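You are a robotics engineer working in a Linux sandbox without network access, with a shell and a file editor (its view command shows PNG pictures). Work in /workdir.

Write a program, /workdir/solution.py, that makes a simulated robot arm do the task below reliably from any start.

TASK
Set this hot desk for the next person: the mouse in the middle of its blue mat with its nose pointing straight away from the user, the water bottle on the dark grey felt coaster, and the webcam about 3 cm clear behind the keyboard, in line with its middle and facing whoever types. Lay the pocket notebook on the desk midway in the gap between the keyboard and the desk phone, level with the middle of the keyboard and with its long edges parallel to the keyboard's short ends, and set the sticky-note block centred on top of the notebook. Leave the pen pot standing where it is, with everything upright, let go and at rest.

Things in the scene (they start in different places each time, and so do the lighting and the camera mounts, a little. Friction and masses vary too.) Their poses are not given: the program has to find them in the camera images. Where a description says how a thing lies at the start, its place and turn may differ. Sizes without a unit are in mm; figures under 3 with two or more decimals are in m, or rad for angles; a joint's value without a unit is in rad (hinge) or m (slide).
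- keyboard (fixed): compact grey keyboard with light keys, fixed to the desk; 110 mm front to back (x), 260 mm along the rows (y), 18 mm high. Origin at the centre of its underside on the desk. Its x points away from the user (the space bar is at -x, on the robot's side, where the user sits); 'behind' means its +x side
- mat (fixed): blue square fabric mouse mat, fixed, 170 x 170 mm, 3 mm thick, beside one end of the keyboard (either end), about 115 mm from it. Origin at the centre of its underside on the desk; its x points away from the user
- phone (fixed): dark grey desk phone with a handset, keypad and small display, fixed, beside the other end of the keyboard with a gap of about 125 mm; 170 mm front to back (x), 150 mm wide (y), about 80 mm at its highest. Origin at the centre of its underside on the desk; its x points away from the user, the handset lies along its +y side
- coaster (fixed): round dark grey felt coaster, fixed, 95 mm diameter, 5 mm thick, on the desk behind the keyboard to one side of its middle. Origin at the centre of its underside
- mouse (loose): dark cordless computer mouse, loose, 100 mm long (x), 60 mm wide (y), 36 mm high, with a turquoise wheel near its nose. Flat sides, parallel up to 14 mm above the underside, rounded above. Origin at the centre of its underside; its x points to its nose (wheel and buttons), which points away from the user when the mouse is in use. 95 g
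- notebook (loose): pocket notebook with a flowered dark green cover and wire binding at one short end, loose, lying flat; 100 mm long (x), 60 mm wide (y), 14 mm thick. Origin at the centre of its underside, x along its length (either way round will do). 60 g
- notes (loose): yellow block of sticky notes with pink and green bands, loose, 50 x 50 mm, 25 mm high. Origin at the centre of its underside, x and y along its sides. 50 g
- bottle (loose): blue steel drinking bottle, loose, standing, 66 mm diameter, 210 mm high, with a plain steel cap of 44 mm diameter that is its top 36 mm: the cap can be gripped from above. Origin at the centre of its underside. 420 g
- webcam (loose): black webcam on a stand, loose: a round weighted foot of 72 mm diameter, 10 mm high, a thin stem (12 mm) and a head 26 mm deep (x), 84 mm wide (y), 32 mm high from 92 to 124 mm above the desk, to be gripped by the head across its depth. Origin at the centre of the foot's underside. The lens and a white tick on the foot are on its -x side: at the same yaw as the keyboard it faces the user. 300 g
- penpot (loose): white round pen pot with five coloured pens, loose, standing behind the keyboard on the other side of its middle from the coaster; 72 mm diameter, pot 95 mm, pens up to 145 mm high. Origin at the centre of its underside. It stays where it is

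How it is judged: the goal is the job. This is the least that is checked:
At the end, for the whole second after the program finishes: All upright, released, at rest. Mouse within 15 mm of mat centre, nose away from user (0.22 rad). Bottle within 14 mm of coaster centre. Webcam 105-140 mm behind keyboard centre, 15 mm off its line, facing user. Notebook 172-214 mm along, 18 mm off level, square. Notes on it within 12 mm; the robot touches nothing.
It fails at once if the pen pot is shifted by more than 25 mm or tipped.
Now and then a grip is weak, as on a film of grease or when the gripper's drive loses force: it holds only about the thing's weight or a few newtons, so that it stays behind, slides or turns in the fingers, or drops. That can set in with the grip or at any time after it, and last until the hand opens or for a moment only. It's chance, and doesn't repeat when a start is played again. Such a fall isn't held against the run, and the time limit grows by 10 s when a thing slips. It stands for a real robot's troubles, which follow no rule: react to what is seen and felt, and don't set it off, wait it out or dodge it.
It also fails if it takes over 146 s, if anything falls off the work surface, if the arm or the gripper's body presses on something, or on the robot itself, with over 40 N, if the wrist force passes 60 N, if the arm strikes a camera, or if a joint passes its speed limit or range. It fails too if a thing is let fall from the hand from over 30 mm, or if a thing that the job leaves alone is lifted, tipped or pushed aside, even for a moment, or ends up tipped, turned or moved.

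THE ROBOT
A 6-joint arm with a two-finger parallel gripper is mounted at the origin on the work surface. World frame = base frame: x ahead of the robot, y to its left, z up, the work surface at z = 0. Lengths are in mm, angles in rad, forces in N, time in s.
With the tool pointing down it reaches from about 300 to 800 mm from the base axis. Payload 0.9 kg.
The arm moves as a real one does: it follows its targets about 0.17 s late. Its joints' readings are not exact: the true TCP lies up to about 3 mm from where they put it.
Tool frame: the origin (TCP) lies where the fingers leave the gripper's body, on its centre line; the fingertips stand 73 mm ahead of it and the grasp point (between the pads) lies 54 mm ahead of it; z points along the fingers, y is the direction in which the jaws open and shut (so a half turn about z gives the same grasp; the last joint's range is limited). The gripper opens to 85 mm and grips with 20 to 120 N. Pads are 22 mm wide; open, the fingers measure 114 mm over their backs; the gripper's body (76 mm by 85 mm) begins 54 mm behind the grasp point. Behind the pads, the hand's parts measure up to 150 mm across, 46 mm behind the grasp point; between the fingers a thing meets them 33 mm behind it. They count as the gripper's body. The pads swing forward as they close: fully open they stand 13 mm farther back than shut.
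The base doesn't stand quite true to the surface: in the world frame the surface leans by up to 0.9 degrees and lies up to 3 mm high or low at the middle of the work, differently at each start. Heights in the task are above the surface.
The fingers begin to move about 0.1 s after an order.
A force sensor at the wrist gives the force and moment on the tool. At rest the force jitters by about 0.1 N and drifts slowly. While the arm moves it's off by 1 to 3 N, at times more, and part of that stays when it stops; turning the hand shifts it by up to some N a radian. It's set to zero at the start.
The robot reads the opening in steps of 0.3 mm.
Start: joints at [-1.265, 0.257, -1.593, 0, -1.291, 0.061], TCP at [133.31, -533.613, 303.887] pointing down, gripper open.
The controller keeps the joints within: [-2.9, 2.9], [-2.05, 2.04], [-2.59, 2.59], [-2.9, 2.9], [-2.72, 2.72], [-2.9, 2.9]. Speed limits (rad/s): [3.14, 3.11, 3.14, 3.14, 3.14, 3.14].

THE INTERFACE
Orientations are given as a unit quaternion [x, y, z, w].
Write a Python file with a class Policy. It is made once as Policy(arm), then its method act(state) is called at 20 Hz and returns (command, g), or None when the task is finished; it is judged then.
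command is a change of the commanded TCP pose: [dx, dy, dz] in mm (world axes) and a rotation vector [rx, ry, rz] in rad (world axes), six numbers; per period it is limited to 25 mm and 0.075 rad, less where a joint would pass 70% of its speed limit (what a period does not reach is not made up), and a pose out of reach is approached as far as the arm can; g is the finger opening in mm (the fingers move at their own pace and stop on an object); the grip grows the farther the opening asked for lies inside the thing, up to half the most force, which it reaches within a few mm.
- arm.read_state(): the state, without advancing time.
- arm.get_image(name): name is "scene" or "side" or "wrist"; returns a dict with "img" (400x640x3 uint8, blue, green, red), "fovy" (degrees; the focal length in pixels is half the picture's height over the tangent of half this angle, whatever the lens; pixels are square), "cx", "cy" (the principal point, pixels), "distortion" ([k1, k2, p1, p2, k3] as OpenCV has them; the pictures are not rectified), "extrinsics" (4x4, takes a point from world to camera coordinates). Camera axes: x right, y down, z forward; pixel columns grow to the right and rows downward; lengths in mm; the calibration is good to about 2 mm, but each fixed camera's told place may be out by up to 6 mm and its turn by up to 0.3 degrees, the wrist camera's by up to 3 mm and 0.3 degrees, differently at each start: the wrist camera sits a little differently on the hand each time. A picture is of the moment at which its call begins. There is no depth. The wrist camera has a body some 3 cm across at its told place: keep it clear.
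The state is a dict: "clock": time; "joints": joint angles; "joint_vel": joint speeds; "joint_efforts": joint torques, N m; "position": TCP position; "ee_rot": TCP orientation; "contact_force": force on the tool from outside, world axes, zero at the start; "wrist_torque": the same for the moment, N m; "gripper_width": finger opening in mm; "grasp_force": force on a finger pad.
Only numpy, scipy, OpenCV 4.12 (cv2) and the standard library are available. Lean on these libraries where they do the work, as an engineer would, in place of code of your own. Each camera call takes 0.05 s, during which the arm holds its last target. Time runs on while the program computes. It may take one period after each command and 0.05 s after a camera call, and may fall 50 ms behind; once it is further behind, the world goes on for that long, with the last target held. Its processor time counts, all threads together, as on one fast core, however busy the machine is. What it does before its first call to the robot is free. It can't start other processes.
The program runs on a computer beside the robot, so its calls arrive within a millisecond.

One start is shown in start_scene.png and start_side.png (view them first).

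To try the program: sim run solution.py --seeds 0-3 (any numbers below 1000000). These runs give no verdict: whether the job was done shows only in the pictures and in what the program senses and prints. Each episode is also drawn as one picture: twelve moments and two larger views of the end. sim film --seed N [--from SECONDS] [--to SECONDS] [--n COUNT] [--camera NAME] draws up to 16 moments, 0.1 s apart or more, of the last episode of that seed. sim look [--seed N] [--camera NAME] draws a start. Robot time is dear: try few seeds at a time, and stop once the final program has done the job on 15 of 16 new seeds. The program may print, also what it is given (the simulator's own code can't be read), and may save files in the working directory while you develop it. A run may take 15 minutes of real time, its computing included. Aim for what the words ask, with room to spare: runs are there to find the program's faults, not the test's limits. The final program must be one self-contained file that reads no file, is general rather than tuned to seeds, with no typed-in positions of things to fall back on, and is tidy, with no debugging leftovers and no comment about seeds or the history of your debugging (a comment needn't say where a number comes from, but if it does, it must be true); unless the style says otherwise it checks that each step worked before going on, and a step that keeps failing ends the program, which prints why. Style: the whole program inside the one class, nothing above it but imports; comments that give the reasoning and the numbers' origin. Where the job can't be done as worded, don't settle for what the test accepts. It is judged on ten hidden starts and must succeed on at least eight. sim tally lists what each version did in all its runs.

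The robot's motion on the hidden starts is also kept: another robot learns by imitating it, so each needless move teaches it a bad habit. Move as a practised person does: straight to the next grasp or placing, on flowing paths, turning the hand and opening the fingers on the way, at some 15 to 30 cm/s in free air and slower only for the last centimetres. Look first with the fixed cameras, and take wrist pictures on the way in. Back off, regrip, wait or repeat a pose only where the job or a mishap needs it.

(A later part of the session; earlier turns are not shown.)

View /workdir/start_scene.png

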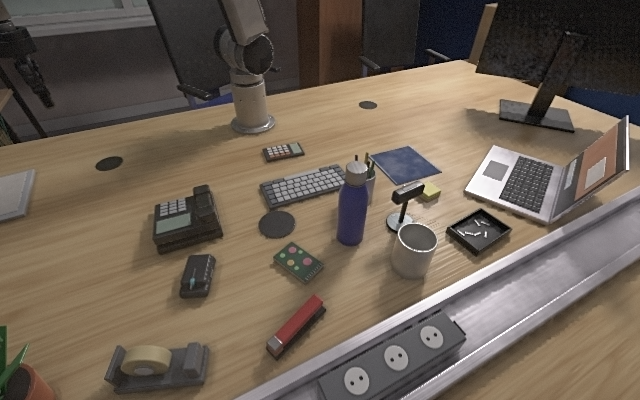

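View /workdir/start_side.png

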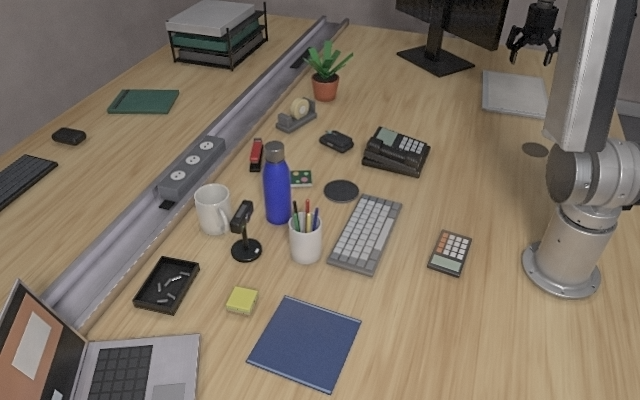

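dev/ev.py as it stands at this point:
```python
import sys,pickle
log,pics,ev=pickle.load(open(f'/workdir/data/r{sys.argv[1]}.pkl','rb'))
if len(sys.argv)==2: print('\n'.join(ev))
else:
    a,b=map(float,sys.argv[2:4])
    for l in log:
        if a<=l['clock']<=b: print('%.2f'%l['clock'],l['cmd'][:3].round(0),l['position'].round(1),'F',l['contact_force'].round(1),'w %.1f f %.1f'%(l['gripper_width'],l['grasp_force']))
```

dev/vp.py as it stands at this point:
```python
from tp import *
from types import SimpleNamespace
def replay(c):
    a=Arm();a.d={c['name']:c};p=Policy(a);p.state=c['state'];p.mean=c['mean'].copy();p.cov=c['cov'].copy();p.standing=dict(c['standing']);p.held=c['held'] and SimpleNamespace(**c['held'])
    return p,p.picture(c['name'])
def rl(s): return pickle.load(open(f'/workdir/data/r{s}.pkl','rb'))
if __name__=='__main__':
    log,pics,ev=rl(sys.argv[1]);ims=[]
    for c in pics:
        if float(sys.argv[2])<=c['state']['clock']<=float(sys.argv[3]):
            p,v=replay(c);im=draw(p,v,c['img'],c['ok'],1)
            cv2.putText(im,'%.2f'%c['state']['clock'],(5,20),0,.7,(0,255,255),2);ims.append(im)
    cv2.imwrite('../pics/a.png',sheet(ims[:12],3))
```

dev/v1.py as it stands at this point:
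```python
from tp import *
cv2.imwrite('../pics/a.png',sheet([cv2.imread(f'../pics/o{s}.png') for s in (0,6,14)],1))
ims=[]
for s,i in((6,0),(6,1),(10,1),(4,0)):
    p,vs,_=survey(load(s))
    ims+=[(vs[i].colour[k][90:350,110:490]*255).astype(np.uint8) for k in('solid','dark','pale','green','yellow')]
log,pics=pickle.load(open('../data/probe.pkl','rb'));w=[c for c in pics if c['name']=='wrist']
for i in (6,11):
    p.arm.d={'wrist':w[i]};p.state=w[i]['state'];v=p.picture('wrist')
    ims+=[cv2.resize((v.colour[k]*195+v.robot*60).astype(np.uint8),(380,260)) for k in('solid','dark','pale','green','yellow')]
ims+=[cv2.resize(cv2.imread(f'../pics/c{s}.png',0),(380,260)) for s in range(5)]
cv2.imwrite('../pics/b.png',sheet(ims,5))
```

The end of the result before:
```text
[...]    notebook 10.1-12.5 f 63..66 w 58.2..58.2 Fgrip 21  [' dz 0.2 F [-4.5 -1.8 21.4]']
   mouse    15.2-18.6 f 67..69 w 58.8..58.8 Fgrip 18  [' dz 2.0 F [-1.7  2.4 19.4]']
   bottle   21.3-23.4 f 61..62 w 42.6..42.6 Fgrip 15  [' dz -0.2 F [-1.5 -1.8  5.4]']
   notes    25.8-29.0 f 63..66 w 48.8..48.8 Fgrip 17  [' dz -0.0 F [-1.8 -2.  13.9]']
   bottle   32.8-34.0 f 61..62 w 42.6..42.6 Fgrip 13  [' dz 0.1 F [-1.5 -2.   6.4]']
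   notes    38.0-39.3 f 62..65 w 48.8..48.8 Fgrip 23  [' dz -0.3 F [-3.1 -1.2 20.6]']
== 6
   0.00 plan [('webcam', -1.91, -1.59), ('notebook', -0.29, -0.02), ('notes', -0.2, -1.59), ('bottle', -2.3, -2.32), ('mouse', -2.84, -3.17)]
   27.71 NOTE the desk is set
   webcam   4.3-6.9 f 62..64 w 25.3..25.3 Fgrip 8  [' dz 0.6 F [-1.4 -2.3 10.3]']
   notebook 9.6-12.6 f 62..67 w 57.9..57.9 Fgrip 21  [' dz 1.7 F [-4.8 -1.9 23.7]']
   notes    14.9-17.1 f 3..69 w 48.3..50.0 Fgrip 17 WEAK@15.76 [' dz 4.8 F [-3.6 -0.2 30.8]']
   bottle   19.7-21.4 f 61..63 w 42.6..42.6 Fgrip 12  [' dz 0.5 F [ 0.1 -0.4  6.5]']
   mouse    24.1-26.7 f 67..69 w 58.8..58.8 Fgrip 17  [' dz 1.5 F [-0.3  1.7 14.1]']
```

```bash
cd /workdir/dev; for s in 1 2 3 5; do echo == $s; python3 ev.py $s | grep -E "(meas|release) (bottle|notes)" | grep -v False; done; python3 ev.py 2 22.4 23.3; echo; python3 ev.py 2 17 20.1 | awk '$NF<60 || $NF>63'; echo; python3 ev.py 6 15.6 17.2 | awk 'NR%2'
python3 - <<'E'
from vp import *
ims=[]
for s,a,b,nm in((1,16.4,17.5,'wrist'),(1,32,32.5,'scene'),(1,32,32.5,'side'),(1,37.5,38,'wrist'),(1,21.6,22.6,'wrist'),(3,29.9,31.1,'wrist'),(6,15.7,17.1,'wrist'),(2,24,24.4,'wrist'),(5,35,35.1,'scene'),(5,35,35.1,'side'),(1,20,21.4,'wrist'),(1,10,11.7,'wrist')):
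    c=[c for c in rl(s)[1] if a<=c['state']['clock']<=b and c['name']==nm][0]
    p,v=replay(c);im=draw(p,v,c['img'],c['ok'],2)[150:650,390:890];cv2.putText(im,'%d %.2f'%(s,c['state']['clock']),(5,20),0,.7,(0,255,255),2);ims.append(im)
cv2.imwrite('../pics/a.png',sheet(ims,4))
E
```

View /workdir/pics/a.png

```text
== 1
12.57   meas notes wrist True [ 0.46 -0.03  0.12 -0.01]
13.07   meas notes wrist True [-0.51 -0.68  0.01 -0.  ]
16.23 release notes dz 1.2 F [-3.2  3.8 22.1]
16.88   meas notes wrist True [-8.6  -0.78  0.29  0.  ]
17.73   meas bottle wrist True [ 0.71 -0.83 -0.05 -0.  ]
18.23   meas bottle wrist True [ 0.37 -0.09 -0.07 -0.  ]
21.38 release bottle dz 0.8 F [-1.3  3.7  6.6]
22.07   meas bottle wrist True [ 0.94  0.6  -0.01 -0.  ]
22.52   meas notes wrist True [-0.94  1.02 -0.07 -0.  ]
25.27 release notes dz -0.2 F [-3.5  2.7 15.3]
25.93   meas notes wrist True [-0.15  5.66 -0.01 -0.  ]
32.27   meas bottle scene True [ 8.41 -2.34 -0.07 -0.  ]
32.27   meas notes scene True [ 0.22 -4.39 -0.    0.  ]
34.48   meas bottle wrist True [-7.37  2.74  0.03 -0.  ]
36.67 release bottle dz 0.0 F [-0.7  0.5  6.7]
37.77   meas bottle scene True [ 7.81 -3.27 -0.07 -0.  ]
37.77   meas notes scene True [-0.64 -3.26  0.02  0.02]
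37.77   meas notes side True [ 1.75 -0.56  0.04 -0.  ]
38.62   meas bottle wrist True [-6.28  2.47  0.06 -0.  ]
40.48 release bottle dz 0.0 F [-0.4  1.6  6.1]
41.58   meas bottle scene True [ 7.88 -1.51 -0.07 -0.  ]
41.58   meas notes scene True [-0.61 -0.3   0.02  0.01]
41.58   meas notes side True [ 1.07 -0.39  0.02 -0.01]
42.42   meas bottle wrist True [-7.27  2.38  0.07 -0.  ]
44.27 release bottle dz 0.0 F [0.  2.  3.7]
45.38   meas bottle side True [-4.96 11.11  0.04 -0.  ]
45.38   meas bottle wrist True [ 1.74 -7.88 -0.09 -0.  ]
45.38   meas notes scene True [-0.97  0.34  0.02  0.01]
45.38   meas notes side True [ 0.93 -0.46  0.02 -0.  ]
== 2
16.04   meas bottle wrist True [-0.88 -1.84 -0.19 -0.  ]
19.99 release bottle dz 3.7 F [-0.2 -2.1  7.7]
20.64   meas bottle wrist True [ 2.1  -1.65  0.01 -0.  ]
24.29   meas bottle scene True [ 6.4  -4.16 -0.01 -0.  ]
24.29   meas bottle side True [-3.26  1.82 -0.06 -0.  ]
24.29   meas notes scene True [-1.29 -0.11 -0.01  0.01]
24.29   meas notes side True [ 1.17 -0.16  0.12 -0.  ]
24.29   meas notes wrist True [ 0.1  -2.43  0.31 -0.  ]
32.26 release bottle dz 0.1 F [-2.4 -0.7  7.1]
32.91   meas bottle wrist True [-2.05  2.39 -0.   -0.  ]
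33.51   meas notes wrist True [0.04 0.8  0.07 0.  ]
34.01   meas notes wrist True [-0.4   0.4   0.16 -0.01]
37.71 release notes dz 2.7 F [-4.7 -1.7 32.2]
38.81   meas bottle scene True [ 1.81 -1.5  -0.   -0.  ]
38.81   meas bottle side True [-4.22  4.16 -0.05 -0.  ]
38.81   meas notes scene True [-5.05 -0.29  0.09  0.04]
38.81   meas notes side True [ 4.54 -0.57  0.12 -0.01]
38.81   meas notes wrist True [ 1.8   1.58  0.2  -0.02]
== 3
3.72   meas bottle wrist True [-1.    0.39 -0.16 -0.  ]
6.47 release bottle dz 0.1 F [-2.4 -0.4  4.8]
13.22   meas notes wrist True [ 1.22 -1.59  0.11 -0.01]
16.62 release notes dz 1.4 F [-3.8  2.1 18.2]
17.27   meas notes wrist True [ 0.78 -0.75  0.11 -0.01]
21.92   meas bottle scene True [ 8.8  -1.91  0.13 -0.  ]
21.92   meas bottle side True [-7.11  3.28 -0.22 -0.  ]
21.92   meas notes scene True [ 0.09 -0.36  0.    0.02]
21.92   meas notes side True [ 1.65 -0.78  0.1  -0.01]
32.15   meas bottle scene True [ 7.21 -2.81  0.11 -0.  ]
32.15   meas notes scene True [-0.99  1.33  0.01  0.  ]
32.15   meas notes side True [ 0.89 -0.99  0.08 -0.01]
34.30   meas bottle wrist True [-6.56  1.42 -0.13 -0.  ]
36.50 release bottle dz 0.1 F [-1.5 -0.9  5.5]
37.60   meas bottle scene True [ 8.32 -1.59  0.12 -0.  ]
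37.60   meas bottle side True [-8.71  3.13 -0.21 -0.  ]
37.60   meas bottle wrist True [-0.28 -1.48 -0.04 -0.  ]
37.60   meas notes scene True [-0.77 -0.6   0.    0.02]
37.60   meas notes side True [ 1.25 -0.58  0.05 -0.01]
== 5
20.23   meas bottle wrist True [-1.15 -2.12 -0.46 -0.  ]
23.27 release bottle dz -0.2 F [-1.5 -1.8  5.4]
24.23   meas notes wrist True [ 0.56 -1.43  0.02 -0.01]
24.73   meas notes wrist True [-0.45 -0.28  0.09 -0.  ]
28.88 release notes dz -0.0 F [-1.8 -2.  13.9]
29.98   meas bottle scene True [ 9.17 -1.92 -0.06 -0.  ]
29.98   meas notes side True [ 0.56  6.75 -0.    0.01]
29.98   meas notes wrist True [-3.78 -6.58 -0.03 -0.  ]
30.62   meas notes wrist True [-0.1   0.55  0.12  0.  ]
31.73   meas bottle wrist True [-7.24  2.14  0.02 -0.  ]
33.92 release bottle dz 0.1 F [-1.5 -2.   6.4]
35.02   meas bottle scene True [ 7.17 -2.11 -0.05 -0.  ]
35.02   meas bottle side True [-8.27  4.11  0.04 -0.  ]
35.02   meas bottle wrist True [ 0.09 -1.7  -0.05 -0.  ]
35.02   meas notes side True [1.98 5.95 0.03 0.  ]
35.67   meas bottle wrist True [-0.22 -0.21 -0.   -0.  ]
36.98   meas notes wrist True [ 0.67 -3.54 -0.2  -0.01]
39.17 release notes dz -0.3 F [-3.1 -1.2 20.6]
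40.27   meas bottle scene True [-0.85  0.16  0.02 -0.  ]
40.27   meas notes side True [ 0.97 -3.58 -0.04 -0.01]
40.27   meas notes wrist True [-1.07  2.43  0.09  0.02]
22.44 [636. 275. 170.] [636.4 275.5 164.7] F [-0.6 -0.7  7.5] w 25.3 f 61.5
22.49 [637. 275. 175.] [636.4 275.5 164.7] F [-0.7 -0.6  7.6] w 25.3 f 61.5
22.54 [638. 273. 182.] [636.4 275.5 164.7] F [-0.2 -0.3  7. ] w 25.3 f 61.4
22.59 [640. 268. 189.] [636.  275.4 164.8] F [1.4 0.2 0.2] w 25.3 f 60.6
22.64 [645. 259. 192.] [634.5 274.7 166. ] F [-0.3 -0.4 -2.7] w 25.8 f 25.3
22.69 [650. 248. 193.] [634.1 274.3 169.9] F [-0.6  0.9 -1.8] w 25.8 f 7.4
22.74 [656. 236. 193.] [635.9 272.7 176.4] F [-1.1  0.7 -0.3] w 25.8 f 5.7
22.79 [661. 224. 193.] [639.5 268.2 183.1] F [-1.6  0.8  0.8] w 25.8 f 4.6
22.84 [665. 211. 193.] [644.3 260.7 188.2] F [-0.8  1.5  0.6] w 25.8 f 4.4
22.89 [669. 198. 193.] [649.7 250.5 191.2] F [-0.6  0.7  0.9] w 25.8 f 3.5
22.94 [671. 185. 193.] [654.9 238.8 192.8] F [ 0.1  0.7 -0.3] w 25.8 f 5.1
22.99 [673. 172. 193.] [659.6 226.5 193.7] F [-0.7  0.1 -0.1] w 25.6 f 5.7
23.04 [673. 159. 193.] [663.9 213.8 193.9] F [-0.6  0.  -0.8] w 20.4 f 0.0
23.09 [673. 159. 193.] [667.8 201.  194. ] F [-0.1  0.2 -0.7] w 13.1 f 0.0
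23.14 [673. 159. 193.] [671.1 188.1 194.5] F [ 0.4 -0.4  1.1] w 11.9 f 0.0
23.19 [673. 159. 193.] [672.7 176.  194.9] F [ 1.  -1.7  0.2] w 11.9 f 0.0
23.24 [673. 159. 193.] [673.4 167.3 195.1] F [ 0.3 -1.9 -0.1] w 17.9 f 0.0
23.29 [673. 159. 193.] [673.8 162.5 195.2] F [-0.2 -1.1  0.4] w 25.3 f 0.0

17.04 [ 619. -335.  244.] [ 619.  -335.6  244.3] F [ 0.   0.3 -0. ] w 49.4 f 0.0
17.59 [ 629. -253.  275.] [ 624.  -308.8  272.1] F [ 1.3 -0.3 -1.5] w 43.2 f 35.4
17.64 [ 630. -240.  275.] [ 625.6 -296.2  274.5] F [-0.1 -0.3 -3.1] w 42.6 f 65.2
17.69 [ 631. -227.  276.] [ 626.8 -282.9  275.6] F [-0.7  0.3 -3.4] w 42.6 f 65.3
17.74 [ 631. -214.  276.] [ 628.1 -269.6  276.1] F [-0.  -0.8 -4.3] w 42.6 f 65.3
17.79 [ 632. -200.  277.] [ 629.4 -256.4  276.5] F [-0.  -0.1 -3.9] w 42.6 f 65.3
17.84 [ 632. -187.  277.] [ 630.4 -243.1  277. ] F [ 0.3  0.8 -2.9] w 42.6 f 65.3
17.89 [ 631. -174.  277.] [ 631.2 -229.8  277.4] F [-0.1 -0.2 -3.6] w 42.6 f 65.3
17.94 [ 631. -160.  278.] [ 631.7 -216.5  277.8] F [ 0.1 -0.2 -3.6] w 42.6 f 65.3
17.99 [ 630. -147.  278.] [ 631.9 -203.2  278.2] F [-0.3 -0.1 -3.2] w 42.6 f 65.3
18.04 [ 629. -134.  279.] [ 631.9 -189.9  278.6] F [-0.2 -0.4 -3. ] w 42.6 f 65.3
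18.09 [ 628. -121.  279.] [ 631.7 -176.6  279.1] F [ 0.5  0.4 -3.7] w 42.6 f 65.3
18.14 [ 626. -107.  279.] [ 631.2 -163.4  279.5] F [ 0.5  0.8 -3.9] w 42.6 f 65.3
18.19 [624. -94. 280.] [ 630.5 -150.1  279.9] F [ 1.  -0.4 -3.6] w 42.6 f 65.3
18.24 [622. -81. 280.] [ 629.5 -136.8  280.3] F [ 1.1  0.6 -3.5] w 42.6 f 65.3
18.29 [620. -68. 280.] [ 628.3 -123.6  280.7] F [ 0.4  0.8 -3.3] w 42.6 f 65.3
18.34 [617. -55. 281.] [ 626.8 -110.4  281.1] F [ 1.2 -0.2 -3.7] w 42.6 f 65.3
18.39 [615. -42. 281.] [625.1 -97.2 281.5] F [ 0.2 -0.8 -4.1] w 42.6 f 65.3
18.44 [612. -29. 282.] [623.1 -84.  281.9] F [ 0.4  1.1 -3.1] w 42.6 f 65.3
18.49 [608. -16. 282.] [620.8 -70.9 282.3] F [ 0.6  1.  -4.2] w 42.6 f 65.3
18.54 [605.  -3. 282.] [618.4 -57.9 282.7] F [ 0.3  1.2 -4.3] w 42.6 f 65.3
18.59 [601.   9. 283.] [615.6 -44.9 283.1] F [-0.   0.4 -4.3] w 42.6 f 65.3
18.64 [597.  22. 283.] [612.7 -31.9 283.5] F [ 0.4  0.8 -3.2] w 42.6 f 65.3
18.69 [593.  35. 284.] [609.4 -19.  283.9] F [ 0.9  0.  -2.6] w 42.6 f 65.3
18.74 [588.  47. 284.] [606.   -6.2 284.3] F [ 1.   1.3 -3.6] w 42.6 f 65.3
18.79 [584.  60. 284.] [602.3   6.6 284.7] F [ 0.6  1.1 -3.2] w 42.6 f 65.3
18.84 [579.  72. 285.] [598.4  19.3 285.1] F [ 1.   0.6 -4. ] w 42.6 f 65.3
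18.89 [574.  84. 285.] [594.2  31.9 285.5] F [ 0.6  0.4 -4.2] w 42.6 f 65.3
18.94 [568.  96. 286.] [589.8  44.5 285.9] F [ 0.3  1.1 -3.8] w 42.6 f 65.3
18.99 [563. 109. 286.] [585.2  57.  286.3] F [ 0.9  0.9 -4.3] w 42.6 f 65.3
19.09 [557. 120. 286.] [575.7  80.6 287.2] F [-0.6  1.2 -4.5] w 42.6 f 65.3
19.14 [552. 130. 287.] [571.9  89.6 287.7] F [ 0.4  0.  -3.6] w 42.6 f 65.3
19.19 [548. 139. 286.] [568.1  98.3 287.9] F [ 0.2 -0.3 -3.2] w 42.6 f 65.3
19.24 [543. 147. 285.] [563.7 107.7 288. ] F [-0.2 -0.8 -3.2] w 42.6 f 65.3
19.29 [540. 154. 281.] [558.9 117.6 288.1] F [ 0.1 -0.  -3.7] w 42.6 f 65.3
19.34 [538. 157. 275.] [554.2 127.3 288.1] F [-0.5  0.5 -3.2] w 42.6 f 65.3
19.39 [538. 158. 269.] [549.7 136.4 287.5] F [-0.3  1.2 -3.5] w 42.6 f 65.3
19.44 [537. 159. 265.] [545.9 144.3 285.7] F [-0.5  1.5 -3.1] w 42.6 f 65.3
19.49 [537. 159. 262.] [542.9 150.2 282.1] F [-0.2  1.2 -3.3] w 42.6 f 65.3
19.54 [537. 159. 260.] [540.6 154.1 278. ] F [-0.3  1.5 -4. ] w 42.6 f 65.3
19.59 [537. 159. 258.] [539.  156.2 274.3] F [-0.6  0.7 -3.9] w 42.6 f 65.3
19.64 [537. 159. 257.] [538.3 157.2 270.8] F [ 0.1  0.2 -3.8] w 42.6 f 65.3
19.69 [537. 159. 256.] [538.  157.7 267.3] F [-0.2  0.2 -3.9] w 42.6 f 65.3
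19.74 [537. 159. 256.] [537.8 157.8 264.2] F [-0.3  0.6 -3.8] w 42.6 f 65.3
19.79 [537. 159. 255.] [537.6 157.9 261.6] F [-0.2  0.5 -3.7] w 42.6 f 65.3
19.84 [537. 159. 254.] [537.6 158.  259.6] F [-0.2  0.  -3.7] w 42.6 f 65.3
19.89 [537. 159. 254.] [537.5 158.1 258.2] F [-0.4  0.5 -3.8] w 42.6 f 65.3
19.94 [538. 158. 258.] [537.8 158.2 257.8] F [ 0.4 -1.4  8.6] w 42.6 f 66.7
19.99 [538. 158. 258.] [538.  158.2 257.8] F [-0.2 -2.1  7.7] w 42.6 f 66.5
20.04 [538. 158. 258.] [538.  158.2 257.8] F [-0.3 -2.   7.6] w 42.6 f 66.5
20.09 [538. 158. 258.] [538.  158.2 257.8] F [-0.4 -2.   7.7] w 42.6 f 66.5

15.61 [535. 206. 161.] [564.3 223.7 158.8] F [-0.7 -0.1  0. ] w 48.6 f 64.2
15.71 [522. 200. 161.] [549.5 216.6 161.4] F [-0.9  0.2 -0.1] w 48.6 f 64.2
15.81 [509. 193. 161.] [535.7 209.5 161.8] F [-0.3 -0.7 -0.2] w 50.0 f 5.9
15.91 [496. 186. 161.] [522.6 202.6 161.9] F [-0.3  0.1 -0.8] w 48.3 f 68.5
16.01 [482. 179. 160.] [509.5 195.8 161.9] F [-0.6  0.   0.2] w 48.3 f 67.7
16.11 [466. 171. 154.] [496.1 188.8 161.7] F [-0.5  0.1  1.1] w 48.3 f 67.7
16.26 [450. 163. 142.] [477.7 179.1 159.9] F [ 0.8 -0.2 -0.1] w 48.3 f 67.7
16.36 [439. 157. 128.] [465.8 173.  154.1] F [ 0.3 -0.   0.1] w 48.3 f 67.7
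16.46 [434. 154. 114.] [451.7 165.7 143.4] F [-0.1  0.2 -0.2] w 48.3 f 67.7
16.56 [433. 154. 105.] [441.  160.2 130.9] F [-0.1 -0.5 -0.8] w 48.3 f 67.7
16.66 [433. 154. 100.] [436.1 157.6 120.5] F [ 0.2 -0.7 -0.3] w 48.3 f 67.7
16.76 [433. 154.  97.] [434.2 156.1 110.6] F [ 0.1 -0.2 -1. ] w 48.3 f 67.7
16.86 [433. 154.  95.] [433.3 154.9 103.2] F [ 0.2  0.3 -0.3] w 48.3 f 67.7
16.96 [433. 154.  99.] [433.  154.2  99.2] F [-0.9 -1.9  8.6] w 48.3 f 68.9
17.06 [433. 154.  99.] [433.2 154.   98.7] F [-3.8  0.8 30.5] w 48.3 f 71.4
17.16 [433. 154. 101.] [433.  153.9  98.5] F [0.8 0.4 0.9] w 54.2 f 0.0
```

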